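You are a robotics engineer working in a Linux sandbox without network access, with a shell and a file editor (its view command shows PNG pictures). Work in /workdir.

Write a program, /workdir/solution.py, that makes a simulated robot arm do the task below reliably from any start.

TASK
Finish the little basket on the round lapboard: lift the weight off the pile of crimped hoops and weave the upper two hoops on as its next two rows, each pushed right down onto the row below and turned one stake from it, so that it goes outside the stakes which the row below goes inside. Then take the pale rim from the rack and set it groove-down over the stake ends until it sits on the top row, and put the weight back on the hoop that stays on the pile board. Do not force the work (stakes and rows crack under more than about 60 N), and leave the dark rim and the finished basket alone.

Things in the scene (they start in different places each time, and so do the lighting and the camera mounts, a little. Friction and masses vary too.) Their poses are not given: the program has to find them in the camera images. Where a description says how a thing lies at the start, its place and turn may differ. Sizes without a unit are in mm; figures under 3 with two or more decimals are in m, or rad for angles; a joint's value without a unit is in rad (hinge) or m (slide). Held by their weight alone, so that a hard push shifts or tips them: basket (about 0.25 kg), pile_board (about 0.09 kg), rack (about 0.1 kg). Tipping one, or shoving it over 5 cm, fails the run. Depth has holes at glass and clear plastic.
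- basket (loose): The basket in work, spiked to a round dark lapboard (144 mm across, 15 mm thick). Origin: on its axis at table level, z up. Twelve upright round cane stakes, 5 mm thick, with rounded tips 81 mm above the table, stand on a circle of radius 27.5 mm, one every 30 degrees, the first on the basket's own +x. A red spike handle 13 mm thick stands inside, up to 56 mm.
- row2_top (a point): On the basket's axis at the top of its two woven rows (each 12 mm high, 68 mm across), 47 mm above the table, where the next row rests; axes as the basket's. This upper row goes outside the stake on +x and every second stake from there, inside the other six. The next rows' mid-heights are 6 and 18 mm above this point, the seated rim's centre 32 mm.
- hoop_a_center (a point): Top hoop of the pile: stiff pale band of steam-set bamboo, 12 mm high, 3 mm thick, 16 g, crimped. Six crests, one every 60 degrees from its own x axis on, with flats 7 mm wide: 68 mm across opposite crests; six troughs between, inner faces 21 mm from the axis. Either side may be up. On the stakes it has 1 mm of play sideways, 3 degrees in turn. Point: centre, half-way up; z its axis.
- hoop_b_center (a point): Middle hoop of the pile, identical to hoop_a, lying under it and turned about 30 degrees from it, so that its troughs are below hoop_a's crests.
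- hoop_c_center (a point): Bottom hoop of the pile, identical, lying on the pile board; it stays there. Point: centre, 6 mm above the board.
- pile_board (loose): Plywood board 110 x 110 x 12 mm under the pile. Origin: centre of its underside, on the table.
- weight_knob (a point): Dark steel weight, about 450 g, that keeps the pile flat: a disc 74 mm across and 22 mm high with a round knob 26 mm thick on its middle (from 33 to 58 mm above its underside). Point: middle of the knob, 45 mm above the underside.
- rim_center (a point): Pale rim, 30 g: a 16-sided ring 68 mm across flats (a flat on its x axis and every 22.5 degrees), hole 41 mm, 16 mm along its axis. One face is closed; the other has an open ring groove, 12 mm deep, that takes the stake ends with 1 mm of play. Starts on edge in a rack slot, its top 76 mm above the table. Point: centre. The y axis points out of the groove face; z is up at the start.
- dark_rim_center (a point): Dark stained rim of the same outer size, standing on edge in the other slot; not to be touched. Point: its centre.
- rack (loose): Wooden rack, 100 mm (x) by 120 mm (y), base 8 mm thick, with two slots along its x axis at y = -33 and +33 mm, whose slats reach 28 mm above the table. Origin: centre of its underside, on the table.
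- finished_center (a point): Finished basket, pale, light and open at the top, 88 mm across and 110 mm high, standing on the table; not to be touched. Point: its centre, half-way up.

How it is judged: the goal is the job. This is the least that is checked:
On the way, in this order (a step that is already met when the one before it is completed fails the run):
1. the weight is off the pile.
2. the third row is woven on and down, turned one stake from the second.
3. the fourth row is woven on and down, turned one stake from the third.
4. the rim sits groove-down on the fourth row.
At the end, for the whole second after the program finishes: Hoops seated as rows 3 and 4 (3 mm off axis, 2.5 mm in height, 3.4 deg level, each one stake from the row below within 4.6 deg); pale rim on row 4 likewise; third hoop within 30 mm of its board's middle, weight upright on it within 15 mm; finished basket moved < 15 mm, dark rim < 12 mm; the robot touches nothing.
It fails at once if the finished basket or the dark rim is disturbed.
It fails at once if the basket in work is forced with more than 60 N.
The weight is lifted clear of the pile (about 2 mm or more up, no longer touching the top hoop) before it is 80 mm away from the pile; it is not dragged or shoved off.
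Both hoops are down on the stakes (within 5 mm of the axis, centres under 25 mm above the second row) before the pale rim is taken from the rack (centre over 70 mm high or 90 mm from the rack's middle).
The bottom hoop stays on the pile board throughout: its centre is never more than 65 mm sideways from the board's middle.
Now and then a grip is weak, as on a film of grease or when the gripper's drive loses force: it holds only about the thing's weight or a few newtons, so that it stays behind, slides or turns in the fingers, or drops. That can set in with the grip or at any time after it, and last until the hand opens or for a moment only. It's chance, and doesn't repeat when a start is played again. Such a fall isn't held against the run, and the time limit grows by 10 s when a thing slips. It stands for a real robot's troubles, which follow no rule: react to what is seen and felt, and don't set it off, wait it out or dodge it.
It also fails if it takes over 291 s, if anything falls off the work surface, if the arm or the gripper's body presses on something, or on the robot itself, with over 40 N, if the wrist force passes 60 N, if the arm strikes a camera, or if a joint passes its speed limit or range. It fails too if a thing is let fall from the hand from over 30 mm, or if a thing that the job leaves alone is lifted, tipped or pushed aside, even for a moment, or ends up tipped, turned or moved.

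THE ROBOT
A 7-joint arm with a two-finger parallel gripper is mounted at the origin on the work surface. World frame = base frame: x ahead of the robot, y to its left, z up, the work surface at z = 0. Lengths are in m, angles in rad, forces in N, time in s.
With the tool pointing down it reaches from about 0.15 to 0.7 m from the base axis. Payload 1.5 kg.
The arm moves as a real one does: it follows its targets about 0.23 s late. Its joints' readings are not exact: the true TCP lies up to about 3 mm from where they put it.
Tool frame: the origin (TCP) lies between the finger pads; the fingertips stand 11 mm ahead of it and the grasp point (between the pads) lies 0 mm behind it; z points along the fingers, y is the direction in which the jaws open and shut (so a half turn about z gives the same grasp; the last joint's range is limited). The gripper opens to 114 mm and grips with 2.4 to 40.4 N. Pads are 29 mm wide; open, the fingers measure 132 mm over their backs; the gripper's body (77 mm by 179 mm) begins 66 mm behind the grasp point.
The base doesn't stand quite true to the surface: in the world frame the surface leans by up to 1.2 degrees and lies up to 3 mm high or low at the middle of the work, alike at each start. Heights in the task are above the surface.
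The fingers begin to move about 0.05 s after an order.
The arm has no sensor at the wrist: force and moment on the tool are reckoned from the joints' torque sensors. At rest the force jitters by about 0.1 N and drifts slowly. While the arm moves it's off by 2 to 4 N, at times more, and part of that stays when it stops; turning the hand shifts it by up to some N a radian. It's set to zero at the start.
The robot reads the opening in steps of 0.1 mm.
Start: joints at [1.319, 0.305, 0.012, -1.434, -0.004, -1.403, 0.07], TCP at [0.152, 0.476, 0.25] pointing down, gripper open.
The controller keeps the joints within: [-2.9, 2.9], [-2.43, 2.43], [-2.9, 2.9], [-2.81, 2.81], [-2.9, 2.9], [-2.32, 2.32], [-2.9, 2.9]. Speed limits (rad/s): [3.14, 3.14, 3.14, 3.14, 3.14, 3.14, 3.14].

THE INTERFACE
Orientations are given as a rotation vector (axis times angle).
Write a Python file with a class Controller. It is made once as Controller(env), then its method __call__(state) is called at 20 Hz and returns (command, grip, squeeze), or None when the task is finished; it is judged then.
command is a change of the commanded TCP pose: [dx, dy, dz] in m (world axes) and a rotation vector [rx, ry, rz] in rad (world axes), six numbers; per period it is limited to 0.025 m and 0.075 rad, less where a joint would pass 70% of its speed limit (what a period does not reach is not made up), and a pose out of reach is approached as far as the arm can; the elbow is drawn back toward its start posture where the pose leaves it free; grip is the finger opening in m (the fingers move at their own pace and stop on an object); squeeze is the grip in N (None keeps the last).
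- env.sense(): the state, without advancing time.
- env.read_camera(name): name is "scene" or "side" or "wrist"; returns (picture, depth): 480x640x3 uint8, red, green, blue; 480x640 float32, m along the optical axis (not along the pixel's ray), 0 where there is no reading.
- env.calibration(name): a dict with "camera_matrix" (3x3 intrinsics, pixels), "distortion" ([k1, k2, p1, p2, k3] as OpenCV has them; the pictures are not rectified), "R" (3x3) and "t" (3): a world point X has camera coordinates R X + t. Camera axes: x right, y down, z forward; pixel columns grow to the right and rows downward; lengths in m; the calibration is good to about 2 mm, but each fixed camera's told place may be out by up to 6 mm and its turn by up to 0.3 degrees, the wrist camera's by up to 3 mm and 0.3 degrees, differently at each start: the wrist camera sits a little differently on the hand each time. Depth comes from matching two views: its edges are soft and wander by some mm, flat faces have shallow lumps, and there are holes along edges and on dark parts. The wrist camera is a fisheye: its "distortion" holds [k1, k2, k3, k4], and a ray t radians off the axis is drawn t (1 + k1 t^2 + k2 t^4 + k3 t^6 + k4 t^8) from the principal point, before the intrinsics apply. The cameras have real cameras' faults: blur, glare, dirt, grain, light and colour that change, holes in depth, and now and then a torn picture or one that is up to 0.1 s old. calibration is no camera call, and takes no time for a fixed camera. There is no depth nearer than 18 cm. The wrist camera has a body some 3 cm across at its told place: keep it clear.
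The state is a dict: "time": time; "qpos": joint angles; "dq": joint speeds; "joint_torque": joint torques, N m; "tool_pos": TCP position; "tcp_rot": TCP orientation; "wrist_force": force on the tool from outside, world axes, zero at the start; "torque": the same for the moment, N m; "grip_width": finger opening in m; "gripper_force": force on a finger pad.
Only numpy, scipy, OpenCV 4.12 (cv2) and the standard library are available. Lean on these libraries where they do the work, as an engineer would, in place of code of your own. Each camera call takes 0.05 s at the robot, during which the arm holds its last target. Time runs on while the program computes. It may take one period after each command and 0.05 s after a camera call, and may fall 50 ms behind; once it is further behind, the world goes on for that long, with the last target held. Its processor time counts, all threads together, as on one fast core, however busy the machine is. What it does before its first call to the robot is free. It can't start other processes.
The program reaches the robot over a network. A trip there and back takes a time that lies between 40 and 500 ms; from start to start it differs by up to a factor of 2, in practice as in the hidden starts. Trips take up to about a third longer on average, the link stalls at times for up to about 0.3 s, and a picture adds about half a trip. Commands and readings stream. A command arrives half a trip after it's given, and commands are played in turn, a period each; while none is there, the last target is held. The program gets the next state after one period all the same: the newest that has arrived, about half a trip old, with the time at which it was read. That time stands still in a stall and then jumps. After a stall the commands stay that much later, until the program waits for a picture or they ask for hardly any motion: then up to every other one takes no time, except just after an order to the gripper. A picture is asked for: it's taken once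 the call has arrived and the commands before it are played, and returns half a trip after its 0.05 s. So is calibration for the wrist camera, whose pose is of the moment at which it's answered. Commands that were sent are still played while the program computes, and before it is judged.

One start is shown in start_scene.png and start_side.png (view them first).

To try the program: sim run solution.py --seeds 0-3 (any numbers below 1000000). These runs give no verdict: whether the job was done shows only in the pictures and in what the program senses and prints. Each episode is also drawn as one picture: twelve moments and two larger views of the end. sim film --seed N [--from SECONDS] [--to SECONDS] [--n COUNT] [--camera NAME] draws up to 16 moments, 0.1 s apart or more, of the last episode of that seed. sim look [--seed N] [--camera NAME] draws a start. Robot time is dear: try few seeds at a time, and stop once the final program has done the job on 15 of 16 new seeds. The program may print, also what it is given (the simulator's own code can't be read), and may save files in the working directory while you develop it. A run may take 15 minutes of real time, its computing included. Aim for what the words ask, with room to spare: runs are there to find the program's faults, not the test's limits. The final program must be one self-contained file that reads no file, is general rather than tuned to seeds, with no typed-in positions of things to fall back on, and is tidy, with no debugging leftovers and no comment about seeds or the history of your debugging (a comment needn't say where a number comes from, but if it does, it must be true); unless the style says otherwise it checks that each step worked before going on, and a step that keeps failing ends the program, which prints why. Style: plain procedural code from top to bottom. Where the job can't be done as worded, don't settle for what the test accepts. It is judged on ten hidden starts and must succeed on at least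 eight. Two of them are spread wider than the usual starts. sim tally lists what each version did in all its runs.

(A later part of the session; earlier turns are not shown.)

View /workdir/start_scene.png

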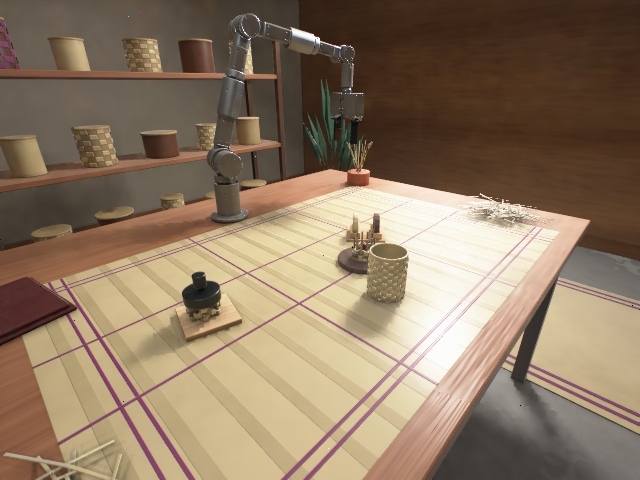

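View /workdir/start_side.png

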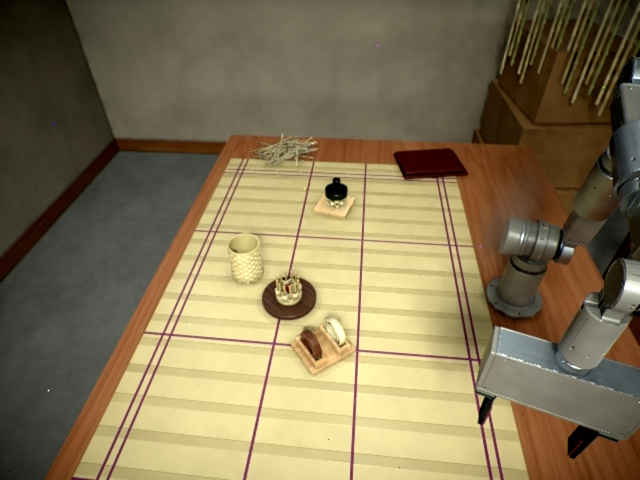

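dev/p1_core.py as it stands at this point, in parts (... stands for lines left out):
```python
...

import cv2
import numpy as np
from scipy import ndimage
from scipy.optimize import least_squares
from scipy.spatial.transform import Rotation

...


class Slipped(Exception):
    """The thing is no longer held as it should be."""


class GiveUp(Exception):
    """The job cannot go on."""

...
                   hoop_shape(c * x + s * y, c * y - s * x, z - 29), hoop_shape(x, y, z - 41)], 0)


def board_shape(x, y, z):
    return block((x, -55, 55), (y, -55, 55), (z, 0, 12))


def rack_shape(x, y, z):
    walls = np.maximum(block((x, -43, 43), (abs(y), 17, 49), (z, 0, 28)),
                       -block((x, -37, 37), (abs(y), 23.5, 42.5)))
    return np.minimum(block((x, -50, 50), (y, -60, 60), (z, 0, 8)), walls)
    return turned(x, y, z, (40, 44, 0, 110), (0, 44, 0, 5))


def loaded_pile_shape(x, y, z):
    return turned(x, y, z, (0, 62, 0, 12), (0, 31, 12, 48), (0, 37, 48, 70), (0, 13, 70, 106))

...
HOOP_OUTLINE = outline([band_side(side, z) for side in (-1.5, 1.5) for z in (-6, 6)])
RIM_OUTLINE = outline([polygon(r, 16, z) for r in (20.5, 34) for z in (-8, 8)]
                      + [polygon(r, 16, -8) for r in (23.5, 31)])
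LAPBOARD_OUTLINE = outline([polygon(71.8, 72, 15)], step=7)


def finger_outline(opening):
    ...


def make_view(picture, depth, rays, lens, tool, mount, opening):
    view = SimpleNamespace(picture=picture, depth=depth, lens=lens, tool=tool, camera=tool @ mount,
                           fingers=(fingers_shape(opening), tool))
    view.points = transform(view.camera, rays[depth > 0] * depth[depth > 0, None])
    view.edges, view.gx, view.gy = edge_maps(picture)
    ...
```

```bash
cd /workdir; python3 - <<'E'
s=open('dev/p1_core.py').read()
s=s.replace('''LAPBOARD_OUTLINE = outline([polygon(71.8, 72, 15)], step=7)
''','').replace("from scipy import ndimage\n","")
s=s.replace("block((x, -43, 43), (abs(y), 17, 49), (z, 0, 28))","block((x, -42.5, 42.5), (abs(y), 17.5, 48.5), (z, 0, 28))")
s=s.replace('''def board_shape(''','''def woven_shape(rows):
    """The basket with further rows on it, whose poses are given in the basket's frame."""
    def shape(x, y, z):
        points = np.c_[x, y, z] * MM
        return np.min([basket_shape(x, y, z)] + [distance(hoop_shape, row, points) for row in rows], 0)
    return shape


def cylinder_shape(radius, height):
    return lambda x, y, z: turned(x, y, z, (0, radius, 0, height))


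def board_shape(''')
s=s.replace("view = SimpleNamespace(picture=picture, depth=depth, lens=lens, tool=tool, camera=tool @ mount,\n                           fingers=(fingers_shape(opening), tool))","view = SimpleNamespace(picture=picture, depth=depth, lens=lens, tool=tool, camera=tool @ mount,\n                           fingers=(fingers_shape(opening), tool))")
s=s.replace('''class GiveUp''','''class Stuck(Exception):
    """The thing is in the hand, but cannot be put where it belongs the way it is held."""


class GiveUp''').replace('"""The thing is no longer held as it should be."""','"""The thing has left the hand."""')
open('dev/p1_core.py','w').write(s)
E
cat > dev/p2_job.py <<'E'


# ---------------------------------------------------------------- the things to handle

def grip(spin, lean, offset=(0, 0, 0)):
    """A thing's pose in the tool frame, with the jaws along its x axis after a spin about its z.

    The hand comes from the thing's +z, leaning over about the jaws' axis; offset (mm) is the TCP.
    """
    hand = frame(np.multiply(offset, MM), X * lean * DEG) @ frame_from_axes((0, 0, 0), -Z, Y)
    return inv(frame(rotvec=Z * spin * DEG) @ hand)


def rim_grips(leans):
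    """The TCP is set off toward the hand just enough to keep the fingertips above the slats."""
    return [(cost, grip(spin, side * lean, (0, -side * out, back)))
            for lean, out, back, cost in leans for side in (-1, 1) for spin in np.arange(0, 360, 22.5)]


# grips: (cost, grip) pairs. radius, low, high: the bounding cylinder. area: the least to be seen, mm^2.
HOOP = SimpleNamespace(
    name="hoop", shape=hoop_shape, outline=HOOP_OUTLINE, radius=34, low=-6, high=6, area=350,
    width=68 * MM, gape=88 * MM, squeeze=20.0, turns=(0, 20, 40),
    grips=[(cost, grip(spin, 0, (0, 0, back))) for spin in range(0, 360, 60)
           for cost, back in ((0, 2.5), (2, 7), (4, 10))])
RIM = SimpleNamespace(
    name="rim", shape=rim_shape, outline=RIM_OUTLINE, radius=34, low=-8, high=8, area=600,
    width=68 * MM, gape=90 * MM, squeeze=25.0, turns=(0, 11),
    grips=rim_grips([(0, 0, 5.5, 0), (45, 8, 2.5, 0), (55, 7.5, 2.5, 0.2), (63, 6.5, 2.5, 0.4)]))
WEIGHT = SimpleNamespace(
    name="weight", shape=weight_shape, outline=None, radius=37, low=-45, high=13, area=1200,
    width=26 * MM, gape=60 * MM, squeeze=40.0, turns=(0,),
    grips=[(abs(lean) / 10, grip(spin, lean, (0, 0, -3))) for spin in range(0, 360, 30) for lean in (0, -50, 50)])
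RIM_FLIP_GRIPS = rim_grips([(135, 6, -11, 0)])


# ---------------------------------------------------------------- what is where

def place(world, name, shape, pose, slack=2.5, margin=0.0, hides=None):
    """Note a thing. Points within slack (mm) of it, or of hides, are its own; the hand keeps margin (mm) more."""
    world.things[name] = SimpleNamespace(shape=shape, pose=pose, slack=slack, margin=margin, hides=hides or shape)


def heights(world, points):
    return points[..., 2] - points[..., :2] @ world.plane[:2] - world.plane[2]


def on_table(world, xy, turn=0.0, height=0.0):
    pos = np.r_[xy[:2], world.plane @ [xy[0], xy[1], 1]] + world.up * height
    return frame_from_axes(pos, world.up, [np.cos(turn), np.sin(turn), 0])


def apart(a, b):
    """The horizontal distance between two poses."""
    return norm(a[:2, 3] - b[:2, 3])


def fit_table(points):
    points = points[abs(points[:, 2]) < 0.025]
    terms = np.c_[points[:, :2], np.ones(len(points))]
    on = np.ones(len(points), bool)
    for tolerance in (12, 6, 4, 3):
        plane = np.linalg.lstsq(terms[on], points[on, 2], rcond=None)[0]
        on = abs(terms @ plane - points[:, 2]) < tolerance * MM
    return plane


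def survey(shots):
    """The table and the rough places of the four groups of things, from the fixed cameras' depth."""
    planes, clouds = [], []
    for depth, calibration in shots:
        points = transform(camera_pose(calibration), pixel_rays(calibration)[depth > 0] * depth[depth > 0, None])
        reach = norm(points[:, :2], axis=1)
        points = points[(reach > 0.14) & (reach < 0.87) & (points[:, 0] > 0)]
        planes.append(fit_table(points))
        points[:, 2] -= points[:, :2] @ planes[-1][:2] + planes[-1][2]
        clouds.append(points[(points[:, 2] > 0.008) & (points[:, 2] < 0.128)])
    world = SimpleNamespace(plane=np.mean(planes, 0), things={}, rows=[])
    world.up = np.r_[-world.plane[:2], 1] / norm(np.r_[world.plane[:2], 1])

    # Match each shape against a grid of the occupied cells, layer by layer.
    corner, cell = np.array([0, -0.88, 0.008]), np.array([5, 5, 10]) * MM
    occupied = np.zeros((176, 352, 12), np.float32)
    occupied[tuple(((np.vstack(clouds) - corner) / cell).astype(int).T)] = 1
    centres = np.moveaxis(np.mgrid[:176, :352] + 0.5, 0, -1) * cell[:2] + corner[:2]
    x, y, z = np.meshgrid(np.arange(-80, 81, 5), np.arange(-80, 81, 5), np.arange(13, 128, 10), indexing="ij")
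    for name, shape, turns, radius, margin in (
            ("finished", finished_shape, [0], 60, 12), ("pile", loaded_pile_shape, [0], 80, 5),
            ("rack", loaded_rack_shape, np.arange(0, 180, 15) * DEG, 80, 10),
            ("basket", basket_outer_shape, [0], 80, 5)):
        matches = []
        for turn in turns:
            c, s = np.cos(turn), np.sin(turn)
            kernel = np.clip(1.5 - abs(shape(c * x + s * y, c * y - s * x, z)) / 6, -1.5, 1)
            kernel = (kernel * (np.hypot(x, y) < radius) * np.where(z < 28, 0.3, 1)).astype(np.float32)
            score = sum(cv2.filter2D(occupied[..., k], -1, kernel[..., k]) for k in range(12))
            matches.append((score.max(), score.argmax(), turn))
        score, index, turn = max(matches)
        if score < 150:
            raise GiveUp(f"the fixed cameras do not show the {name}")
        xy = centres.reshape(-1, 2)[index]
        place(world, name, shape, on_table(world, xy, turn), slack=16, margin=margin)
        occupied[norm(centres - xy, axis=2) < radius * MM] = 0
    world.clutter = centres[cv2.blur(occupied.max(2), (3, 3)) > 0.7]
    return world


def loose_points(view, world):
    """The points above the table that belong to none of the noted things."""
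    height = heights(world, view.points)
    points = view.points[(height > 5 * MM) & (height < 0.125)]
    for thing in world.things.values():
        near = np.flatnonzero(norm(points[:, :2] - thing.pose[:2, 3], axis=1) < 0.11)
        points = np.delete(points, near[distance(thing.hides, thing.pose, points[near]) < thing.slack], 0)
    return points


def measure_basket(view, world, turns=(0,), ignore=None):
    """Update the basket's pose. ignore is the (shape, pose) of a held thing. True if it was seen well."""
    pose, shape = world.things["basket"].pose, woven_shape(world.rows)
    points = points_near(view.points[heights(world, view.points) > 25 * MM], transform(pose, Z * 0.045), 0.06, 4000)
    if ignore:
        points = points[distance(*ignore, points) > 4]
    points = points[::len(points) // 1500 + 1]
    pose, count = max((fit_surface(points, shape, pose @ frame(rotvec=Z * turn * DEG), [0.01] * 3 + [0, 0, 0.3],
                                   (4, 2, 0.7)) for turn in turns), key=lambda fit: fit[1])
    if count < max(300, 0.4 * len(points)):
        return False
    place(world, "basket", shape, pose)
    return True


def measure_board(view, world, near):
    height = heights(world, view.points)
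    points = points_near(view.points[(height > 7 * MM) & (height < 16 * MM)], near[:3, 3], 0.09)
    pose, count = max((fit_surface(points, board_shape, near @ frame(rotvec=Z * turn * DEG), [0.01] * 3 + [0, 0, 0.3])
                       for turn in (0, 30, -30)), key=lambda fit: fit[1])
    if count > 300:
        place(world, "board", board_shape, pose, slack=3)


def recognise(view, world, points, thing, starts):
    """Fit a thing to the points from these starting poses. None unless it is clearly there."""
    def around(pose, count=None):
        local = transform(inv(pose), points) / MM
        inside = points[block((norm(local[:, :2], axis=1), -thing.radius, thing.radius),
                              (local[:, 2], thing.low, thing.high)) < 12]
        return inside[::len(inside) // count + 1] if count else inside

    freedom = [0.01] * 3 + [0.3, 0.3, 0.3 * (len(thing.turns) > 1)]
    rough = [fit_surface(around(start, 400), thing.shape, start, freedom, (5, 2))[0] for start in starts]
    pose = max(rough, key=lambda pose: support(points, thing.shape, pose))
    pose = fit_surface(around(pose, 1500), thing.shape, pose, freedom)[0]
    count = support(around(pose), thing.shape, pose)
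    pixel_area = (norm(pose[:3, 3] - view.camera[:3, 3]) / MM / view.lens[0][0, 0]) ** 2
    if count * pixel_area < thing.area or count < 0.65 * len(around(pose)):
        return None
    return pose @ frame(rotvec=X * np.pi) if thing is HOOP and pose[2, 2] < 0 else pose


def spun(thing, pose):
    return [pose @ frame(rotvec=Z * turn * DEG) for turn in thing.turns]


def heaps(points, most=3):
    """The groups of points that are big enough to be a fallen thing, biggest first."""
    found = []
    while len(points) > 150 and len(found) < most:
        seeds = points[::len(points) // 150 + 1, :2]
        centre = seeds[(norm(seeds[:, None] - seeds, axis=2) < 0.06).sum(1).argmax()]
        for radius in (0.075, 0.055, 0.05):
            inside = norm(points[:, :2] - centre, axis=1) < radius
            centre = np.percentile(points[inside, :2], (3, 97), axis=0).mean(0) if inside.any() else centre
        if inside.sum() < 150:
            break
        found.append(points[inside])
        points = points[~inside]
    return found


def lying_poses(world, thing, heap):
    """Ways in which a thing may lie to give this heap of points."""
    normal = np.linalg.eigh(np.cov(heap.T))[1][:, 0]
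    thin = heading(np.linalg.eigh(np.cov(heap[:, :2].T))[1][:, 0])
    axes = [world.up, normal * np.sign(normal[2])]
    axes += [np.array([np.cos(thin + a), np.sin(thin + a), 0]) for a in np.arange(4 if thing is WEIGHT else 1) * 45 * DEG]
    if thing is not HOOP:
        axes += [-axis for axis in axes]
    poses = []
    for axis in axes:
        middle = np.percentile(heap, (3, 97), axis=0).mean(0)
        extent = thing.radius * np.hypot(*axis[:2]) + (thing.high - thing.low) / 2 * abs(axis[2])
        middle[2] = np.percentile(heap[:, 2], 97) - min(extent, thing.radius) * MM
        origin = middle - axis * (thing.low + thing.high) / 2 * MM
        poses += spun(thing, frame_from_axes(origin, axis, np.cross(axis, [0.01, 0.02, 1])))
    return poses


def closed_share(view, world, rim):
    """How much of the rim's face toward the camera is flat where a groove would be, and that face's side."""
    side = np.sign(transform(inv(rim), view.camera[:3, 3])[2])
    ring = transform(rim, np.vstack([polygon(r, 64, 8 * side) for r in (26, 27.3, 28.6)]) * MM)
    ring = ring[ring[:, 2] >= np.median(ring[:, 2])]
    u, v = np.clip(np.round(project(view, ring)), 0, (639, 479)).astype(int).T
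    return np.mean(abs(view.depth[v, u] - transform(inv(view.camera), ring)[:, 2]) < 3.5 * MM), side


def measure_held(view, thing, held):
    """The thing's pose in the tool frame. The flat pads let it slide, and pivot about the jaws' axis."""
    expected = view.tool @ held
    if thing.outline is None:
        points = points_near(view.points, expected[:3, 3], 0.052)
        points = points[distance(thing.shape, expected, points) < 14]
        pose, count = fit_surface(points, thing.shape, expected, [0.005] * 3 + [0.2, 0.2, 0], (5, 2, 0.7))
        return inv(view.tool) @ pose if count > max(300, 0.5 * len(points)) else None
    jaws = view.tool[:3, 1]
    along = expected[:3, 3] - view.camera[:3, 3]
    along -= jaws * (along @ jaws)
    along /= norm(along)
    offsets = (np.outer(np.arange(-14, 14.1, 0.5) * MM, np.cross(jaws, along)),
               np.outer(np.arange(-12.5, 12.6, 2.5) * MM, along))
    matches = []
    for pivot in range(-44, 45, 4):
        pose = expected @ frame(rotvec=X * pivot * DEG)
        pieces = visible(view, pose, thing.outline[::3], [(thing.shape, pose), view.fingers])
        score, pose = best_shift(view, pose, pieces, *offsets)
        matches.append((score - 0.001 * abs(pivot), pose))
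    pose = max(matches, key=lambda match: match[0])[1]
    pieces = visible(view, pose, thing.outline, [(thing.shape, pose), view.fingers])
    pose, share = fit_outline(view, pose, pieces, [0.5 * MM, 2 * MM, 2 * MM, 0.05, 0, 0])
    return inv(view.tool) @ pose if share > 0.42 else None


def has_moved(before, after):
    return (norm(after[:3, 3] - before[:3, 3]) > 3 * MM
            or angle_between(before[:3, 2], after[:3, 2]) > 5 * DEG)


# ---------------------------------------------------------------- the arm's reach and room

JOINT_AXES = [Z, Y, Z, -Y, Z, -Y, Z]
LINKS = np.array([[0, 0.0577, 0.202], [0, 0, 0.4384], [0, -0.0562, 0], [0, 0, 0.3718], [0, -0.0347, 0], [0, 0, 0],
                  [0, 0, 0.3083]])
JOINT_LIMITS = np.array([2.9, 2.43, 2.9, 2.81, 2.9, 2.32, 2.9])
WIDE_OPEN = 114 * MM


def forward(joints):
    pose = np.eye(4)
    for angle, axis, link in zip(joints, JOINT_AXES, LINKS):
        pose = pose @ frame(rotvec=axis * angle)
        pose[:3, 3] += pose[:3, :3] @ link
    return pose @ frame(rotvec=Z * np.pi)


def posture(tool):
    """Joint angles for a tool pose with the elbow upright, and the effort (infinite if out of reach)."""
    def miss(free):
        pose = forward(np.insert(free, 2, 0))
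        return np.r_[3 * (pose[:3, 3] - tool[:3, 3]), 0.7 * (pose[:3, :3] - tool[:3, :3]).ravel()]

    bearing = heading(tool[:3, 3])
    start = [bearing, 0.4, -1.5, 0, -1.2, wrap(bearing - heading(tool[:3, 1]) - np.pi / 2)]
    fit = least_squares(miss, start, method="lm", xtol=1e-6, ftol=1e-6, max_nfev=200)
    joints = wrap(np.insert(fit.x, 2, 0))
    usable = (fit.cost < 1e-7 and np.all(abs(joints) < JOINT_LIMITS - 0.22)
              and joints[3] < -0.35 and joints[5] < -0.35)
    effort = (joints[3] + 1.5) ** 2 + (joints[5] + 1.25) ** 2 + 0.2 * (joints[4] ** 2 + joints[6] ** 2)
    return joints, effort if usable else np.inf


def hand_points(closed, opened, thing=None, held=None):
    """Points on the hand (its fingers swept between two openings), the camera and a held thing."""
    def grid(*ticks):
        return np.array(list(product(*ticks)), float)

    across = np.r_[np.arange(closed / 2 / MM, opened / 2 / MM + 9, 4), opened / 2 / MM + 9]
    fingers = grid(np.linspace(-14.5, 14.5, 7), np.r_[across, -across], (11, 7, 2, -5, -15, -30, -48))
    body = grid(np.linspace(-39, 39, 6), np.linspace(-90, 90, 13), np.linspace(-186, -66, 9))
    body = body[(abs(body[:, 0]) == 39) | (abs(body[:, 1]) == 90) | (body[:, 2] == -66)]
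    camera = grid((50, 75, 102), (-35, -15, 5), (-175, -155, -135))
    wrist = grid((-45, 0, 45), (-45, 0, 45), range(-350, -190, 25))
    points = np.vstack([fingers, body, camera, wrist]) * MM
    if thing:
        load = [polygon(thing.radius * share, 16, z) for share in (0.4, 0.7, 1) for z in (thing.low, thing.low + 12)]
        points = np.vstack([points, transform(held, np.vstack(load) * MM)])
    return points


def clearance(world, tool, points):
    """The room (mm) between points of the hand and the table or the noted things."""
    points = transform(tool, points)
    height = heights(world, points)
    room, points = height.min() / MM, points[height < 0.15]
    for thing in world.things.values():
        near = points[norm(points[:, :2] - thing.pose[:2, 3], axis=1) < 0.11]
        if len(near):
            room = min(room, distance(thing.shape, thing.pose, near).min() - thing.margin)
    return room


def raised_clear(world, tool, points):
    while clearance(world, tool, points) < 10:
        tool = shifted(tool, world.up * 0.01)
    return tool


def free_spot(world, near):
    """A bare place on the table close to a pose, well inside the arm's reach and out of the way."""
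    spots = near[:2, 3] + np.array(list(product(np.arange(-0.3, 0.301, 0.01), repeat=2)))
    reach = norm(spots, axis=1)
    spots = spots[(reach > 0.3) & (reach < 0.62) & (spots[:, 0] > 0.2) & (abs(spots[:, 1]) < 0.48)]
    for name, thing in world.things.items():
        spots = spots[norm(spots - thing.pose[:2, 3], axis=1) > (0.135 if name in ("pile", "board") else 0.17)]
    for xy in spots[norm(spots - near[:2, 3], axis=1).argsort()]:
        if np.all(norm(world.clutter - xy, axis=1) > 0.09):
            return xy
    raise GiveUp("there is no free place on the table")


# ---------------------------------------------------------------- moving
# These are generators: each yields the commands of one period after another.
# bot.goal is the pose at which the commands given so far will leave the tool.

def read_pose(state):
    return frame(state["tool_pos"], state["tcp_rot"])


def tick(bot, goal):
    command = np.r_[goal[:3, 3] - bot.goal[:3, 3], rotvec_between(bot.goal, goal)]
    bot.goal = goal
    yield command
    if bot.thing and bot.state["grip_width"] < bot.thing.width - 4 * MM:
        raise Slipped


def pause(bot, seconds):
    """Wait until the readings show the time this long after the last command has arrived."""
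    until = bot.state["time"] + bot.trip + seconds
    while bot.state["time"] < until:
        yield from tick(bot, bot.goal)


def settle(bot, touching=False):
    """Wait until the arm is at rest. If it is free, take the reading as its goal from now on."""
    yield from pause(bot, 0.3)
    deadline = bot.state["time"] + 2.5
    while bot.state["time"] < deadline:
        before = bot.state
        while bot.state["time"] < before["time"] + 0.14:
            yield from tick(bot, bot.goal)
        if norm(np.subtract(bot.state["tool_pos"], before["tool_pos"])) < 0.15 * MM:
            if touching or norm(bot.state["tool_pos"] - bot.goal[:3, 3]) < 5 * MM:
                break
    if not touching:
        bot.goal = read_pose(bot.state)


def follow(bot, path, seconds, force_limit=None):
    """Run smoothly along path(0..1). Returns False if it stopped at the force limit."""
    force = np.array(bot.state["wrist_force"])
    for u in np.linspace(0, 1, int(max(seconds, 0.3) * 20) + 1)[1:]:
        yield from tick(bot, path(u * u * (3 - 2 * u)))
        if force_limit and norm(bot.state["wrist_force"] - force) > force_limit:
            return False
    return True


def glide(bot, goal, speed=0.12, force_limit=None):
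    """Move in a straight line."""
    start, step, turn = bot.goal, goal[:3, 3] - bot.goal[:3, 3], rotvec_between(bot.goal, goal)

    def path(u):
        pose = frame(rotvec=turn * u) @ start
        pose[:3, 3] = start[:3, 3] + step * u
        return pose

    return (yield from follow(bot, path, max(norm(step) / speed, norm(turn) / 0.6), force_limit))


def own_points(bot):
    opening = bot.thing.width if bot.thing else bot.opening
    return hand_points(opening, opening, bot.thing, bot.held)


def travel(bot, world, goal):
    """Move to a pose as the joints would go there, rising as far as needed to clear everything."""
    start, points = bot.goal, own_points(bot)
    first, last = posture(start)[0], posture(goal)[0]
    residual = [pose[:3, 3] - forward(joints)[:3, 3] for pose, joints in ((start, first), (goal, last))]

    def path(u):
        pose = shifted(forward(first + u * (last - first)), residual[0] + u * (residual[1] - residual[0]))
        pose[2, 3] = max(start[2, 3] + u * (goal[2, 3] - start[2, 3]), floor)
        return pose

    seconds = max(norm(goal[:3, 3] - start[:3, 3]) / 0.22, abs(last - first).max() / 0.9,
                  norm((last - first)[3:]) / 0.9, norm(rotvec_between(start, goal)) / 0.75)
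    floor = min(start[2, 3], goal[2, 3])
    while any(clearance(world, path(u), points) < 9 for u in np.linspace(0, 1, int(seconds * 10) + 3)):
        floor += 0.012
    if floor > start[2, 3]:
        yield from glide(bot, path(0))
    yield from follow(bot, path, max(seconds, 0.6))
    if floor > goal[2, 3]:
        yield from glide(bot, goal)
    yield from settle(bot)


def open_hand(bot, opening):
    bot.thing, bot.opening = None, opening
    yield from pause(bot, 0.4)


# ---------------------------------------------------------------- looking

def look(bot, world):
    """A wrist view; the arm must be at rest. It also tells the table's height hereabouts."""
    picture, depth = bot.env.read_camera("wrist")
    state = bot.env.sense()
    view = make_view(picture, depth, bot.rays, bot.lens, read_pose(state), bot.mount, state["grip_width"])
    height = heights(world, view.points[depth[depth > 0] < 0.34][::10])
    height = height[abs(height) < 6 * MM]
    if len(height) > 300:
        world.plane[2] += np.median(height)
    yield from tick(bot, bot.goal)
    return view


def look_at(bot, world, point, aside=(0, 0, 0), rise=0.055):
    """Look down at a point from just far enough off to get depth."""
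    bot.opening = WIDE_OPEN
    outward = np.r_[point[:2], 0] / norm(point[:2])
    pos = point + world.up * rise - outward * 0.05 + aside
    pos[:2] *= np.clip(norm(pos[:2]), 0.25, 0.68) / norm(pos[:2])
    yield from travel(bot, world, raised_clear(world, frame_from_axes(pos, -world.up, outward), own_points(bot)))
    return (yield from look(bot, world))


def look_closely(bot, world, thing, point):
    """Look at where a thing may lie, and bring the loose things it may rest on up to date."""
    view = yield from look_at(bot, world, point, rise=0.05 + thing.high * MM)
    if norm(world.things["basket"].pose[:2, 3] - point[:2]) < 0.11:
        measure_basket(view, world)
    if norm(world.things["board"].pose[:2, 3] - point[:2]) < 0.05:
        measure_board(view, world, world.things["board"].pose)
    return view


def locate(bot, world, thing, guess):
    """Find a thing: where it is expected, else round about."""
    view = yield from look_closely(bot, world, thing, guess[:3, 3])
    pose = recognise(view, world, loose_points(view, world), thing, spun(thing, guess))
    if pose is not None and (thing is not RIM or not has_moved(guess, pose)):
        return pose
    centre, tried = on_table(world, guess[:2, 3])[:3, 3], []
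    for aside in (None, 0 * X, 0.18 * X, -0.18 * X, 0.25 * Y, -0.25 * Y):
        wide = view if aside is None else (yield from look_at(bot, world, centre + aside, rise=0.19))
        for heap in heaps(loose_points(wide, world)):
            point = np.r_[np.median(heap[:, :2], 0), np.percentile(heap[:, 2], 97) - thing.high * MM]
            if sum(norm(point - other) < 0.03 for other in tried) > 1 or norm(point[:2]) < 0.15:
                continue
            tried.append(point)
            view = yield from look_closely(bot, world, thing, point)
            points = loose_points(view, world)
            points = points[norm(points[:, :2] - point[:2], axis=1) < 0.09]
            starts = [start for part in heaps(points, 2) for start in lying_poses(world, thing, part)]
            pose = recognise(view, world, points, thing, starts) if starts else None
            if pose is not None:
                return (yield from find_groove(bot, world, pose, view)) if thing is RIM else pose
    raise GiveUp(f"the {thing.name} cannot be found")


def find_groove(bot, world, rim, view):
    """The rim's pose with +z out of its closed face. A rim on edge is looked at from both sides."""
    if abs(rim[:3, 2] @ world.up) > 0.6:
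        share, side = closed_share(view, world, rim)
        closed = side if share > 0.4 else -side
    else:
        evidence, sides = 0, sorted((-1, 1), key=lambda side: -side * rim[:3, 2] @ bot.goal[:3, 3])
        for side in sides:
            view = yield from look_at(bot, world, rim[:3, 3], aside=rim[:3, 2] * side * 0.11, rise=0.085)
            points = points_near(loose_points(view, world), rim[:3, 3], 0.045)
            rim = fit_surface(points, solid_rim_shape, rim, [0.005] * 3 + [0.05] * 3)[0]
            share, seen = closed_share(view, world, rim)
            evidence += share * seen
        if abs(evidence) < 0.15:
            raise GiveUp("cannot tell which face of the rim has the groove")
        closed = np.sign(evidence)
    return rim if closed > 0 else rim @ frame(rotvec=X * np.pi)


def look_at_hand(bot, world):
    """Update the held thing's pose in the hand; returns the view."""
    for _ in range(3):
        view = yield from look(bot, world)
        held = measure_held(view, bot.thing, bot.held)
        if held is not None:
            bot.held = held
            return view
    raise Stuck("it cannot be made out in the hand")


# ---------------------------------------------------------------- picking and placing

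def choose_grip(world, thing, pose, grips, onward):
    """The easiest grip that has room. onward(grip) is the effort of what comes after."""
    points = hand_points(thing.width, thing.gape)
    best = (np.inf, None)
    for cost, held in sorted(grips, key=lambda option: option[0]):
        tool = pose @ inv(held)
        if cost >= best[0] or tool[:3, 2] @ world.up > -0.6 or abs(tool[:3, 1] @ world.up) > 0.55:
            continue
        cost += posture(tool)[1] + 10 * (tool[:3, 1] @ world.up) ** 2
        if cost < best[0] and all(clearance(world, tool @ frame(-Z * back), points) > 1.2 for back in (0, 0.02)):
            best = min(best, (cost + onward(held), held), key=lambda option: option[0])
    return best[1]


def pick_up(bot, world, thing, pose, held):
    """Grip a thing and lift it a little. If it does not come along as gripped, set it back: False."""
    bot.opening, bot.squeeze = thing.gape, thing.squeeze
    back = frame(-Z * 0.045)
    place(world, thing.name, thing.shape, pose)
    yield from travel(bot, world, pose @ inv(held) @ back)
    del world.things[thing.name]
    view = yield from look(bot, world)
    closer = recognise(view, world, loose_points(view, world), thing, [pose])
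    if closer is not None:
        if thing is WEIGHT:
            closer = frame_from_axes(closer[:3, 3], closer[:3, 2], pose[:3, 0])
        pose = closer
    tool = pose @ inv(held)
    yield from glide(bot, tool @ frame(-Z * 0.03))
    free = yield from glide(bot, tool, speed=0.035, force_limit=14)
    yield from settle(bot, touching=True)
    if not free or norm(bot.state["tool_pos"] - tool[:3, 3]) > 3 * MM:
        print(f"the fingers struck something beside the {thing.name}")
        yield from glide(bot, tool @ back)
        return False
    bot.opening = thing.width - 6 * MM
    yield from pause(bot, 0.55)
    if abs(bot.state["grip_width"] - thing.width) < 1.6 * MM:
        bot.thing, bot.held = thing, held
        yield from glide(bot, shifted(tool, world.up * 0.012), speed=0.025)
        yield from settle(bot)
        yield from look_at_hand(bot, world)
        if not has_moved(held, bot.held) and bot.state["gripper_force"] > 0.5 * thing.squeeze:
            return True
        sunk = max(0, ((tool @ held)[:3, 3] - (tool @ bot.held)[:3, 3]) @ world.up)
        yield from glide(bot, shifted(tool, world.up * sunk), speed=0.025)
        yield from settle(bot, touching=True)
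    print(f"the grip on the {thing.name} is poor")
    yield from let_go(bot, world, thing)
    return False


def let_go(bot, world, thing):
    yield from open_hand(bot, thing.gape)
    yield from glide(bot, shifted(bot.goal, world.up * 0.04), speed=0.07)


def best_resting(world, thing, held, poses):
    """Of the poses in which a thing may be set down, the easiest that has room: (effort, pose)."""
    points = hand_points(thing.width, thing.gape)
    options = sorted(((posture(pose @ inv(held))[1], pose) for pose in poses), key=lambda option: option[0])
    for effort, pose in options:
        if effort < np.inf and clearance(world, pose @ inv(held), points) > 0.3:
            return effort, pose
    return np.inf, None


def set_down(bot, world, pose):
    """Set the held thing down in this pose, turned about the vertical as suits the arm."""
    thing = bot.thing
    turned_poses = [frame(pose[:3, 3], world.up * a * DEG) @ shifted(pose, -pose[:3, 3]) for a in range(0, 360, 30)]
    pose = best_resting(world, thing, bot.held, turned_poses)[1]
    if pose is None:
        raise Stuck("the hand has no room to set it down")
    yield from travel(bot, world, shifted(pose, world.up * 0.014) @ inv(bot.held))
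    yield from look_at_hand(bot, world)
    pose = frame_from_axes(pose[:3, 3], pose[:3, 2], (bot.goal @ bot.held)[:3, 0])
    yield from glide(bot, shifted(pose, world.up * 0.009) @ inv(bot.held), speed=0.04)
    yield from glide(bot, shifted(pose, -world.up * MM) @ inv(bot.held), speed=0.015, force_limit=16)
    yield from settle(bot, touching=True)
    yield from let_go(bot, world, thing)
    return pose


def unload(bot, world):
    """Lay down a thing whose pose in the hand is doubtful, so as to grip it afresh."""
    thing = bot.thing
    spot = on_table(world, free_spot(world, bot.goal), height=(15 - thing.low) * MM)
    low = shifted(bot.goal, spot[:3, 3] - bot.goal[:3, 3])
    low = shifted(low, world.up * MM * max(0, 4 - clearance(world, low, hand_points(thing.width, thing.gape))))
    yield from travel(bot, world, shifted(low, world.up * 0.035))
    yield from glide(bot, low, speed=0.012, force_limit=10)
    yield from settle(bot, touching=True)
    yield from let_go(bot, world, thing)
    return spot


def seats(level):
    """The six like poses, in the basket's frame, of row 3 or 4 or (level 5) of the rim.

    The rim takes the turn of a fifth row, which brings the fingers beside troughs of row 4.
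    """
    height = {3: 53, 4: 65, 5: 79}[level] * MM
    return [frame(Z * height, Z * (30 * (level - 2) + turn) * DEG) for turn in range(0, 360, 60)]


def best_seat(world, thing, held, level):
    basket = world.things["basket"].pose
    return best_resting(world, thing, held, [basket @ seat for seat in seats(level)])


def is_seated(world, thing, pose, level):
    off = inv(world.things["basket"].pose @ seats(level)[0]) @ pose
    turn = wrap(heading(off[:3, 0]), 60 * DEG) if thing is HOOP else 0
    return (norm(off[:2, 3]) < 2.6 * MM and abs(off[2, 3]) < 1.8 * MM
            and angle_between(off[:3, 2], Z) < 2.8 * DEG and abs(turn) < 5 * DEG)


def put_on_stakes(bot, world, level):
    """Line the held hoop or rim up with the stakes, feel that it has entered, and push it home."""
    thing = bot.thing
    target = best_seat(world, thing, bot.held, level)[1]
    if target is None:
        raise Stuck("the hand has no room at the basket")
    seat = inv(world.things["basket"].pose) @ target
    tips = (81 - thing.low) * MM - seat[2, 3]

    def tool_at(rise):
        return world.things["basket"].pose @ frame(Z * rise) @ seat @ inv(bot.held)

    def measure():
        view = yield from look_at_hand(bot, world)
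        return measure_basket(view, world, ignore=(thing.shape, view.tool @ bot.held))

    for _ in range(4):
        # First from where the held thing does not hide the basket, then from right above the stakes.
        tool = tool_at(tips + 0.025)
        lean = norm(tool[:2, 2])
        ahead = np.r_[tool[:2, 2 if lean > 0.5 else 0], 0]
        aside = shifted(tool, -ahead / norm(ahead) * (0.07 + 0.035 * lean))
        yield from travel(bot, world, raised_clear(world, aside, own_points(bot)))
        if not (yield from measure()):
            continue
        yield from travel(bot, world, tool_at(tips + 0.011))
        yield from measure()
        if best_resting(world, thing, bot.held, [world.things["basket"].pose @ seat])[1] is None:
            raise Stuck("it has turned too far in the hand")
        for _ in range(3):
            yield from glide(bot, tool_at(tips + 3 * MM), speed=0.03)
            yield from settle(bot)
            if apart(bot.goal, tool_at(tips)) < 0.35 * MM:
                break
        before = bot.held
        yield from glide(bot, tool_at(tips - 5 * MM), speed=0.01, force_limit=14)
        yield from settle(bot, touching=True)
        short = (bot.state["tool_pos"] - tool_at(tips - 5 * MM)[:3, 3]) @ world.up
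        after = measure_held((yield from look(bot, world)), thing, before)
        if short < 2 * MM and (after is None or not has_moved(before, after)):
            yield from glide(bot, tool_at(4 * MM), speed=0.025, force_limit=14)
            yield from glide(bot, shifted(bot.goal, -world.up * 5.5 * MM), speed=0.012, force_limit=18)
            yield from settle(bot, touching=True)
            yield from let_go(bot, world, thing)
            return world.things["basket"].pose @ seat
        print(f"the {thing.name} did not enter; lining it up again")
        yield from glide(bot, tool_at(tips + 0.02), speed=0.04)
    raise Stuck("it does not go onto the stakes")


def bring(bot, world, thing, guess, is_done, put, onward=lambda held: 0):
    """Pick a thing and put() it until it is seen to lie as is_done() wants. Returns its pose."""
    world.things.pop(thing.name, None)
    for _ in range(7):
        pose = guess = yield from locate(bot, world, thing, guess)
        if is_done(pose):
            return pose
        flip = thing is RIM and pose[:3, 2] @ world.up < -0.6
        held = (choose_grip(world, thing, pose, RIM_FLIP_GRIPS, lambda held: 0) if flip
                else choose_grip(world, thing, pose, thing.grips, onward))
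        if held is None:
            raise GiveUp(f"there is no way to grip the {thing.name} as it lies")
        try:
            try:
                if (yield from pick_up(bot, world, thing, pose, held)):
                    guess = yield from (stand_on_edge(bot, world) if flip else put())
            except Stuck as why:
                print(f"laying the {thing.name} down: {why}")
                guess = yield from unload(bot, world)
        except Slipped:
            print(f"the {thing.name} slipped out of the hand")
            bot.thing, lost_at = None, read_pose(bot.state) @ bot.held
            if apart(lost_at, pose) > 0.02:
                guess = lost_at
            yield from settle(bot, touching=True)
            yield from let_go(bot, world, thing)
    raise GiveUp(f"the {thing.name} is still not in place after several tries")


def stand_on_edge(bot, world):
    """Stand a rim that was picked up groove upward on its edge, so that it can be gripped from behind."""
    upward = np.sign((bot.held[:3, 1]) @ -Z)
    spot = on_table(world, free_spot(world, bot.goal), height=34 * MM)
    return (yield from set_down(bot, world, spot @ frame(rotvec=X * upward * 90 * DEG)))


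# ---------------------------------------------------------------- the job

def take_stock(bot):
    """Survey the table, time the link, and find from the fingers where the wrist camera really sits."""
    env, shots, waits = bot.env, [], []
    for name in ("scene", "side"):
        started = env.sense()["time"]
        shots.append((env.read_camera(name)[1], env.calibration(name)))
        waits.append(env.sense()["time"] - started)
    bot.trip = float(np.clip(np.mean(waits) * 0.8, 0.1, 0.6))
    world = survey(shots)

    calibration = env.calibration("wrist")
    bot.goal = read_pose(env.sense())
    bot.lens = np.array(calibration["camera_matrix"]), np.array(calibration["distortion"])
    bot.rays = pixel_rays(calibration)
    bot.mount = inv(bot.goal) @ camera_pose(calibration)
    for _ in range(4):
        view = yield from look(bot, world)
        error, share = mount_error(view, bot.state["grip_width"])
        if share > 0.55:
            bot.mount = shifted(bot.mount, -error)
            return world
    raise GiveUp("the wrist camera does not show the fingers")


def inspect_basket(bot, world):
    for aside in (0 * Y, 0.03 * Y, -0.03 * Y):
        view = yield from look_at(bot, world, transform(world.things["basket"].pose, Z * 0.07), aside)
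        if measure_basket(view, world, turns=range(0, 60, 15)):
            return
    raise GiveUp("the basket cannot be made out")


def note_pile(world, pose, hoops):
    """Note the hoops that stay below the one to be handled next."""
    top = 12 + 12 * hoops
    place(world, "pile", cylinder_shape(31, top), pose, hides=cylinder_shape(40, top))


def park_weight(bot, world):
    """Take the weight off the pile. Returns the pile's pose and the weight's."""
    pile = world.things["pile"].pose
    view = yield from look_at(bot, world, transform(pile, Z * 0.093), rise=0.063)
    place(world, "board", board_shape, pile, slack=10)
    measure_board(view, world, pile)
    note_pile(world, pile, 3)
    weight = recognise(view, world, loose_points(view, world), WEIGHT, [pile @ frame(Z * 0.093)])
    if weight is None:
        raise GiveUp("the weight cannot be made out on the pile")
    pile = on_table(world, weight[:2, 3])
    note_pile(world, pile, 3)
    spot = free_spot(world, pile)
    weight = yield from bring(
        bot, world, WEIGHT, weight,
        is_done=lambda pose: norm(pose[:2, 3] - spot) < 0.03 and pose[:3, 2] @ world.up > 0.99,
        put=lambda: set_down(bot, world, on_table(world, spot, height=45 * MM)))
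    place(world, "weight", weight_shape, weight, slack=5, margin=3)
    return pile, weight


def weave(bot, world, pile, level):
    below = 5 - level
    note_pile(world, pile, below)
    row = yield from bring(
        bot, world, HOOP, pile @ frame(Z * (18 + 12 * below) * MM),
        is_done=lambda pose: is_seated(world, HOOP, pose, level),
        put=lambda: put_on_stakes(bot, world, level))
    basket = world.things["basket"].pose
    world.rows.append(inv(basket) @ row)
    place(world, "basket", woven_shape(world.rows), basket)


def inspect_rack(bot, world):
    """Note the rack and the dark rim. Returns the pale rim's pose."""
    rack = world.things["rack"].pose
    view = yield from look_at(bot, world, transform(rack, Z * 0.076))
    points = points_near(view.points[heights(world, view.points) > 4 * MM], transform(rack, Z * 0.03), 0.09, 2500)
    rack, count = fit_surface(points, loaded_rack_shape, rack, [0.01] * 3 + [0, 0, 0.3], (4, 2, 0.7))
    if count < 0.5 * len(points):
        raise GiveUp("the rack cannot be made out")
    rims = []
    for y in (-0.033, 0.033):
        rim = rack @ frame_from_axes((0, y, 0.042), Y, X)
        points = points_near(view.points[heights(world, view.points) > 0.034], rim[:3, 3], 0.04)
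        colours = sample(view.picture, project(view, points)).astype(float)
        paleness = np.median(colours[:, 1] ** 2 / (colours[:, 0] + 5))
        rims.append((paleness, fit_surface(points, solid_rim_shape, rim, [0.003] * 3 + [0.05] * 3)[0]))
    (_, dark), (_, pale) = sorted(rims, key=lambda rim: rim[0])
    place(world, "rack", rack_shape, rack, slack=4)
    place(world, "dark rim", solid_rim_shape, dark, slack=6, margin=7)
    place(world, "rim", solid_rim_shape, pale, slack=-np.inf, margin=3)
    return (yield from find_groove(bot, world, pale, view))


def set_rim(bot, world):
    rim = yield from inspect_rack(bot, world)
    rim = yield from bring(
        bot, world, RIM, rim,
        is_done=lambda pose: is_seated(world, RIM, pose, 5),
        put=lambda: put_on_stakes(bot, world, 5),
        onward=lambda held: best_seat(world, RIM, held, 5)[0] + 2 * (held[0, 2] < -0.1))
    place(world, "rim", rim_shape, rim)


def return_weight(bot, world, pile, weight):
    del world.things["pile"]
    hoop = yield from locate(bot, world, HOOP, pile @ frame(Z * 0.018))
    if apart(hoop, world.things["board"].pose) > 0.03:
        raise GiveUp("the last hoop is not in the middle of its board")
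    note_pile(world, on_table(world, hoop[:2, 3]), 1)
    target = frame_from_axes(hoop[:3, 3] + world.up * 0.051, world.up, X)
    yield from bring(
        bot, world, WEIGHT, weight,
        is_done=lambda pose: (apart(pose, target) < 8 * MM and abs(pose[2, 3] - target[2, 3]) < 4 * MM
                              and angle_between(pose[:3, 2], world.up) < 3 * DEG),
        put=lambda: set_down(bot, world, target))


def do_job(bot):
    world = yield from take_stock(bot)
    yield from inspect_basket(bot, world)
    pile, weight = yield from park_weight(bot, world)
    print("the weight is off the pile")
    for level in (3, 4):
        yield from weave(bot, world, pile, level)
        print(f"row {level} is seated")
    yield from set_rim(bot, world)
    print("the rim is seated")
    yield from return_weight(bot, world, pile, weight)
    print("the weight is back: done")


class Controller:
    def __init__(self, env):
        self.bot = SimpleNamespace(env=env, state=None, opening=WIDE_OPEN, squeeze=20.0, thing=None, held=None)
        self.job = do_job(self.bot)

    def __call__(self, state):
        self.bot.state = state
        try:
            return next(self.job), self.bot.opening, self.bot.squeeze
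        except StopIteration:
            return None
        except GiveUp as why:
            print(f"giving up: {why}")
            return None
E
python3 - <<'E'
s=open('/workdir/dev/p1_core.py').read()
s=s.replace('''def loaded_pile_shape''','''def basket_outer_shape(x, y, z):
    return turned(x, y, z, (0, 72, 0, 15), (22, 33, 15, 47), (25, 30, 47, 81), (0, 6, 15, 56))


def loaded_pile_shape''')
open('/workdir/solution.py','w').write(s+open('/workdir/dev/p2_job.py').read())
E
cat > dev/t5.py <<'E'
import sys,pickle,glob,time
sys.path.insert(0,'.')
from solution import *
np.set_printoptions(precision=2,suppress=True,linewidth=200)
log,_=pickle.load(open(sorted(glob.glob('data/e1*'))[-1],'rb'))
print(max(abs(forward(l[0]['qpos'])-read_pose(l[0])).max() for l in log))
for f in sorted(glob.glob('data/e2*')):
    sh=pickle.load(open(f,'rb')); t=time.time(); w=survey([(s[2],s[3]) for s in sh[:2]]); print(round(time.time()-t,2),len(w.clutter),w.things['pile'].pose[:2,3],free_spot(w,w.things['pile'].pose))
    rack=w.things['rack'].pose; b=w.things['basket'].pose@frame(rotvec=Z*np.random.rand())
    place(w,'weight',weight_shape,on_table(w,free_spot(w,w.things['pile'].pose),height=.045),margin=3); note_pile(w,w.things['pile'].pose,1)
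    place(w,'rack',rack_shape,rack); place(w,'basket',woven_shape([seats(3)[0],seats(4)[0]]),b)
    for sy in (-1,1):
      for g in (-1,1):
        place(w,'dark',solid_rim_shape,rack@frame_from_axes((0,-sy*.033,.042),Y,X),margin=7); rim=rack@frame_from_axes((0,sy*.033,.042),g*Y,X)
        t=time.time(); h=choose_grip(w,RIM,rim,RIM.grips,lambda held: best_seat(w,RIM,held,5)[0]+2*(held[0,2]<-.1))
        if h is None: print('   NONE'); continue
        e,s=best_seat(w,RIM,h,5); print('   ',sy*g,h[:3,2],posture(rim@inv(h))[0],posture(s@inv(h))[0],round(time.time()-t,2))
E
python3 dev/t5.py
```

```text
4.152118409811445e-05
0.59 1043 [ 0.49 -0.29] [ 0.41 -0.4 ]
   NONE
    -1 [-0.89  0.   -0.45] [ 0.34  0.6   0.   -1.64  0.43 -0.52 -0.78] [ 0.67  0.82  0.   -1.64 -0.72 -1.58 -0.49] 0.27
    -1 [ 0.89 -0.   -0.45] [ 0.47  1.02  0.   -0.85 -0.13 -1.72 -0.31] [-0.45  0.71  0.   -1.78  0.99 -1.42 -2.54] 0.2
    1 [ 0.71  0.   -0.71] [ 0.1   0.51  0.   -1.98  1.59 -0.47  1.04] [-0.33  0.53  0.   -1.82  0.83 -1.2  -2.32] 0.42
0.59 1181 [ 0.53 -0.26] [ 0.45 -0.37]
    1 [ 0.82  0.   -0.57] [ 0.75  1.03  0.   -0.9  -0.17 -1.79 -0.28] [-0.21  0.88  0.   -1.28  0.66 -1.72 -2.49] 0.26
    -1 [ 0.89  0.   -0.45] [ 0.52  0.44  0.   -1.92  0.6  -0.43  2.12] [-0.24  0.96  0.   -1.22  0.72 -1.83 -2.51] 0.25
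    -1 [ 0.89 -0.   -0.45] [ 0.71  0.78  0.   -1.33 -0.15 -1.47 -0.29] [-0.24  0.96  0.   -1.22  0.72 -1.83 -2.51] 0.18
    1 [ 0.71  0.   -0.71] [ 0.2   0.4   0.   -2.22  1.68 -0.57  0.77] [-0.17  0.78  0.   -1.36  0.58 -1.58 -2.46] 0.42
0.58 1171 [ 0.53 -0.22] [ 0.42 -0.3 ]
    1 [ 0.89 -0.   -0.45] [ 0.82  1.11  0.   -0.68 -0.22 -1.77 -0.49] [ 0.49  0.87  0.   -1.55 -0.67 -1.65  2.66] 0.32
    -1 [ 0.89  0.   -0.45] [ 0.55  0.6   0.   -1.62  0.56 -0.63  1.97] [ 0.49  0.87  0.   -1.55 -0.67 -1.65  2.66] 0.23
    -1 [ 0.89 -0.   -0.45] [ 0.77  0.94  0.   -1.02 -0.23 -1.58 -0.49] [ 0.49  0.87  0.   -1.55 -0.67 -1.65  2.66] 0.23
    1 [ 0.71  0.   -0.71] [ 0.28  0.56  0.   -1.88  1.3  -0.68  1.05] [-0.48  0.5   0.   -1.89  0.89 -1.13 -2.31] 0.38
0.56 1025 [ 0.5  -0.36] [ 0.39 -0.44]
    1 [ 0.71 -0.   -0.71] [ 0.08  0.68  0.   -1.67  0.87 -1.16  0.87] [-0.39  0.78  0.   -1.36  0.76 -1.38 -2.18] 0.39
    -1 [ 0.89  0.   -0.45] [ 0.76  0.66  0.   -1.6  -0.44 -1.16 -0.83] [-0.48  0.93  0.   -1.29  0.97 -1.58 -2.32] 0.25
    -1 [ 0.89 -0.   -0.45] [ 0.37  0.56  0.   -1.69  0.61 -0.93  1.29] [-0.48  0.93  0.   -1.29  0.97 -1.58 -2.32] 0.25
    1 [ 0.71  0.   -0.71] [ 0.96  0.87  0.   -1.35 -0.57 -1.49 -0.65] [-0.39  0.78  0.   -1.36  0.76 -1.38 -2.18] 0.3
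0.55 1042 [ 0.43 -0.28] [ 0.35 -0.39]
    1 [ 0.71 -0.   -0.71] [-0.05  0.59  0.   -1.85  0.83 -1.17  0.73] [-0.36  0.57  0.   -1.75  1.14 -0.76 -1.91] 0.41
    -1 [ 0.89  0.   -0.45] [ 0.75  0.5   0.   -1.88 -0.47 -1.04 -0.78] [-0.49  0.68  0.   -1.84  1.57 -0.99 -2.43] 0.23
    -1 [ 0.89 -0.   -0.45] [ 0.28  0.44  0.   -1.91  0.64 -0.89  1.15] [-0.49  0.68  0.   -1.84  1.57 -0.99 -2.43] 0.24
    1 [ 0.71  0.   -0.71] [ 0.98  0.72  0.   -1.68 -0.57 -1.36 -0.55] [-0.36  0.57  0.   -1.75  1.14 -0.76 -1.91] 0.31
0.54 1012 [0.38 0.23] [0.27 0.15]
    1 [ 0.71 -0.   -0.71] [-0.02  0.74  0.   -1.66 -0.7  -1.27 -0.67] [-0.34  0.82  0.   -1.28  0.78 -1.38 -2.13] 0.31
    -1 [ 0.89  0.   -0.45] [-0.69  0.58  0.   -1.67  0.55 -1.04  1.08] [-0.43  0.96  0.   -1.22  1.   -1.57 -2.27] 0.24
    -1 [ 0.89 -0.   -0.45] [-0.26  0.58  0.   -1.77 -0.54 -0.99 -0.96] [-0.43  0.96  0.   -1.22  1.   -1.57 -2.27] 0.25
    1 [ 0.71  0.   -0.71] [-0.95  0.75  0.   -1.53  0.73 -1.33  0.79] [-0.34  0.82  0.   -1.28  0.78 -1.38 -2.13] 0.34
0.55 1059 [ 0.49 -0.19] [ 0.38 -0.27]
    1 [ 0.71 -0.   -0.71] [ 0.37  0.56  0.   -1.88  1.2  -0.79  1.01] [-0.05  0.83  0.   -1.25  0.62 -1.59 -2.36] 0.37
    -1 [ 0.89  0.   -0.45] [ 0.93  0.85  0.   -1.2  -0.27 -1.48 -0.56] [ 0.82  0.73  0.   -1.87 -1.12 -1.28  2.6 ] 0.22
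    -1 [ 0.89 -0.   -0.45] [ 0.66  0.57  0.   -1.67  0.61 -0.69  1.79] [ 0.82  0.73  0.   -1.87 -1.12 -1.28  2.6 ] 0.21
    1 [ 0.89  0.   -0.45] [ 0.99  0.98  0.   -0.94 -0.25 -1.62 -0.55] [ 0.82  0.73  0.   -1.87 -1.12 -1.28  2.6 ] 0.37
0.56 1058 [0.41 0.37] [0.33 0.26]
   NONE
    -1 [ 0.89  0.   -0.45] [-0.45  0.77  0.   -1.4  -0.53 -0.73 -1.92] [-0.46  1.    0.   -1.12  0.88 -1.74 -2.32] 0.25
   NONE
    1 [ 0.71  0.   -0.71] [-0.28  0.69  0.   -1.79 -1.33 -0.66 -1.01] [-0.38  0.84  0.   -1.23  0.69 -1.52 -2.25] 0.39
0.56 1252 [0.61 0.18] [0.48 0.22]
    1 [ 0.71 -0.   -0.71] [ 0.1   0.65  0.   -1.87 -0.82 -1.12 -0.65] [-0.43  0.6   0.   -1.72  0.8  -1.24 -2.31] 0.33
    -1 [ 0.89  0.   -0.45] [-0.62  0.59  0.   -1.67  0.5  -1.12  0.94] [-0.53  0.77  0.   -1.67  0.97 -1.46 -2.5 ] 0.22
    -1 [ 0.89 -0.   -0.45] [-0.18  0.51  0.   -1.9  -0.63 -0.87 -1.05] [-0.53  0.77  0.   -1.67  0.97 -1.46 -2.5 ] 0.24
    1 [ 0.71  0.   -0.71] [-0.85  0.8   0.   -1.44  0.64 -1.45  0.72] [-0.43  0.6   0.   -1.72  0.8  -1.24 -2.31] 0.33
0.55 892 [0.55 0.21] [0.44 0.13]
    1 [ 0.71 -0.   -0.71] [-0.08  0.88  0.   -1.36 -0.56 -1.48 -0.64] [-0.46  0.83  0.   -1.27  0.76 -1.42 -2.16] 0.3
    -1 [ 0.89  0.   -0.45] [-0.67  0.57  0.   -1.71  0.62 -0.91  1.29] [-0.54  0.98  0.   -1.2   0.97 -1.62 -2.29] 0.24
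    -1 [ 0.89 -0.   -0.45] [-0.27  0.67  0.   -1.61 -0.43 -1.15 -0.82] [-0.54  0.98  0.   -1.2   0.97 -1.62 -2.29] 0.23
    1 [ 0.71  0.   -0.71] [-0.96  0.68  0.   -1.69  0.88 -1.15  0.86] [-0.46  0.83  0.   -1.27  0.76 -1.42 -2.16] 0.39
0.54 839 [ 0.43 -0.33] [ 0.35 -0.44]
    1 [ 0.82  0.   -0.57] [ 0.8   0.96  0.   -1.05 -0.28 -1.67 -0.46] [-0.64  0.81  0.   -1.44  0.95 -1.38 -2.27] 0.3
    -1 [ 0.89  0.   -0.45] [ 0.43  0.48  0.   -1.84  0.68 -0.61  1.74] [-0.68  0.87  0.   -1.42  1.04 -1.47 -2.34] 0.25
    -1 [ 0.89 -0.   -0.45] [ 0.72  0.75  0.   -1.4  -0.25 -1.38 -0.49] [-0.68  0.87  0.   -1.42  1.04 -1.47 -2.34] 0.22
    1 [ 0.71  0.   -0.71] [ 0.1   0.49  0.   -2.04  1.29 -0.77  0.88] [-0.58  0.73  0.   -1.46  0.82 -1.28 -2.15] 0.39
0.56 1080 [0.4  0.28] [0.29 0.2 ]
    1 [ 0.71 -0.   -0.71] [-0.08  0.85  0.   -1.44 -0.84 -1.19 -0.92] [-0.6   0.5   0.   -1.9   1.11 -0.88 -2.1 ] 0.39
    -1 [ 0.89  0.   -0.45] [-0.63  0.89  0.   -1.09  0.45 -1.37  1.07] [ 0.35  0.73  0.   -1.89 -1.18 -1.24  2.6 ] 0.23
    -1 [ 0.89 -0.   -0.45] [-0.3   0.77  0.   -1.41 -0.55 -1.02 -1.3 ] [ 0.35  0.73  0.   -1.89 -1.18 -1.24  2.6 ] 0.24
    1 [ 0.71  0.   -0.71] [-0.82  1.13  0.   -0.74  0.66 -1.72  0.97] [-0.6   0.5   0.   -1.9   1.11 -0.88 -2.1 ] 0.39
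0.57 1089 [ 0.42 -0.19] [ 0.31 -0.27]
    1 [ 0.82  0.   -0.57] [ 0.18  0.7   0.   -1.5   0.7  -1.11  1.11] [ 0.68  0.68  0.   -1.84 -0.94 -1.26  2.54] 0.35
    -1 [ 0.89  0.   -0.45] [ 0.73  0.77  0.   -1.4  -0.44 -1.23 -0.9 ] [ 0.72  0.76  0.   -1.83 -1.   -1.36  2.62] 0.23
    -1 [ 0.89 -0.   -0.45] [ 0.37  0.67  0.   -1.5   0.58 -0.99  1.35] [ 0.72  0.76  0.   -1.83 -1.   -1.36  2.62] 0.23
    1 [ 0.71  0.   -0.71] [ 0.91  0.98  0.   -1.14 -0.6  -1.56 -0.74] [ 0.63  0.6   0.   -1.84 -0.83 -1.14  2.4 ] 0.37
0.55 1215 [ 0.56 -0.25] [ 0.48 -0.36]
    1 [ 0.71 -0.   -0.71] [ 0.37  0.92  0.   -1.16  0.71 -1.48  0.93] [ 0.63  0.64  0.   -1.75 -0.88 -1.11  2.29] 0.38
    -1 [ 0.89  0.   -0.45] [ 0.95  0.72  0.   -1.48 -0.53 -1.08 -1.11] [ 0.72  0.78  0.   -1.75 -1.1  -1.31  2.54] 0.24
    -1 [ 0.89 -0.   -0.45] [ 0.59  0.75  0.   -1.34  0.51 -1.19  1.15] [ 0.72  0.78  0.   -1.75 -1.1  -1.31  2.54] 0.24
    1 [ 0.71  0.   -0.71] [ 1.17  0.86  0.   -1.4  -0.74 -1.32 -0.83] [ 0.63  0.64  0.   -1.75 -0.88 -1.11  2.29] 0.39
0.58 1031 [0.4  0.35] [0.29 0.27]
    1 [ 0.71 -0.   -0.71] [ 0.05  0.61  0.   -1.93 -0.85 -1.08 -0.65] [-0.19  0.72  0.   -1.46  0.83 -1.27 -2.14] 0.3
    -1 [ 0.89  0.   -0.45] [-0.67  0.58  0.   -1.67  0.49 -1.14  0.9 ] [ 0.62  1.01  0.   -1.22 -0.81 -1.69  2.44] 0.24
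    -1 [ 0.89 -0.   -0.45] [-0.24  0.49  0.   -1.94 -0.64 -0.84 -1.08] [ 0.62  1.01  0.   -1.22 -0.81 -1.69  2.44] 0.24
    1 [ 0.71  0.   -0.71] [-0.9   0.81  0.   -1.42  0.61 -1.48  0.69] [-0.19  0.72  0.   -1.46  0.83 -1.27 -2.14] 0.29
0.56 997 [0.57 0.15] [0.44 0.11]
    1 [ 0.89 -0.   -0.45] [-0.55  1.    0.   -0.87  0.33 -1.63  0.71] [ 0.29  0.94  0.   -1.38 -0.62 -1.75  2.64] 0.37
    -1 [ 0.89  0.   -0.45] [-0.2   0.62  0.   -1.71 -0.66 -0.71 -1.54] [ 0.29  0.94  0.   -1.38 -0.62 -1.75  2.64] 0.25
    -1 [ 0.89 -0.   -0.45] [-0.49  0.88  0.   -1.11  0.35 -1.49  0.73] [ 0.29  0.94  0.   -1.38 -0.62 -1.75  2.64] 0.22
    1 [ 0.71  0.   -0.71] [ 0.04  0.62  0.   -1.94 -1.2  -0.82 -0.82] [-0.62  0.49  0.   -1.91  0.97 -1.05 -2.25] 0.38
```

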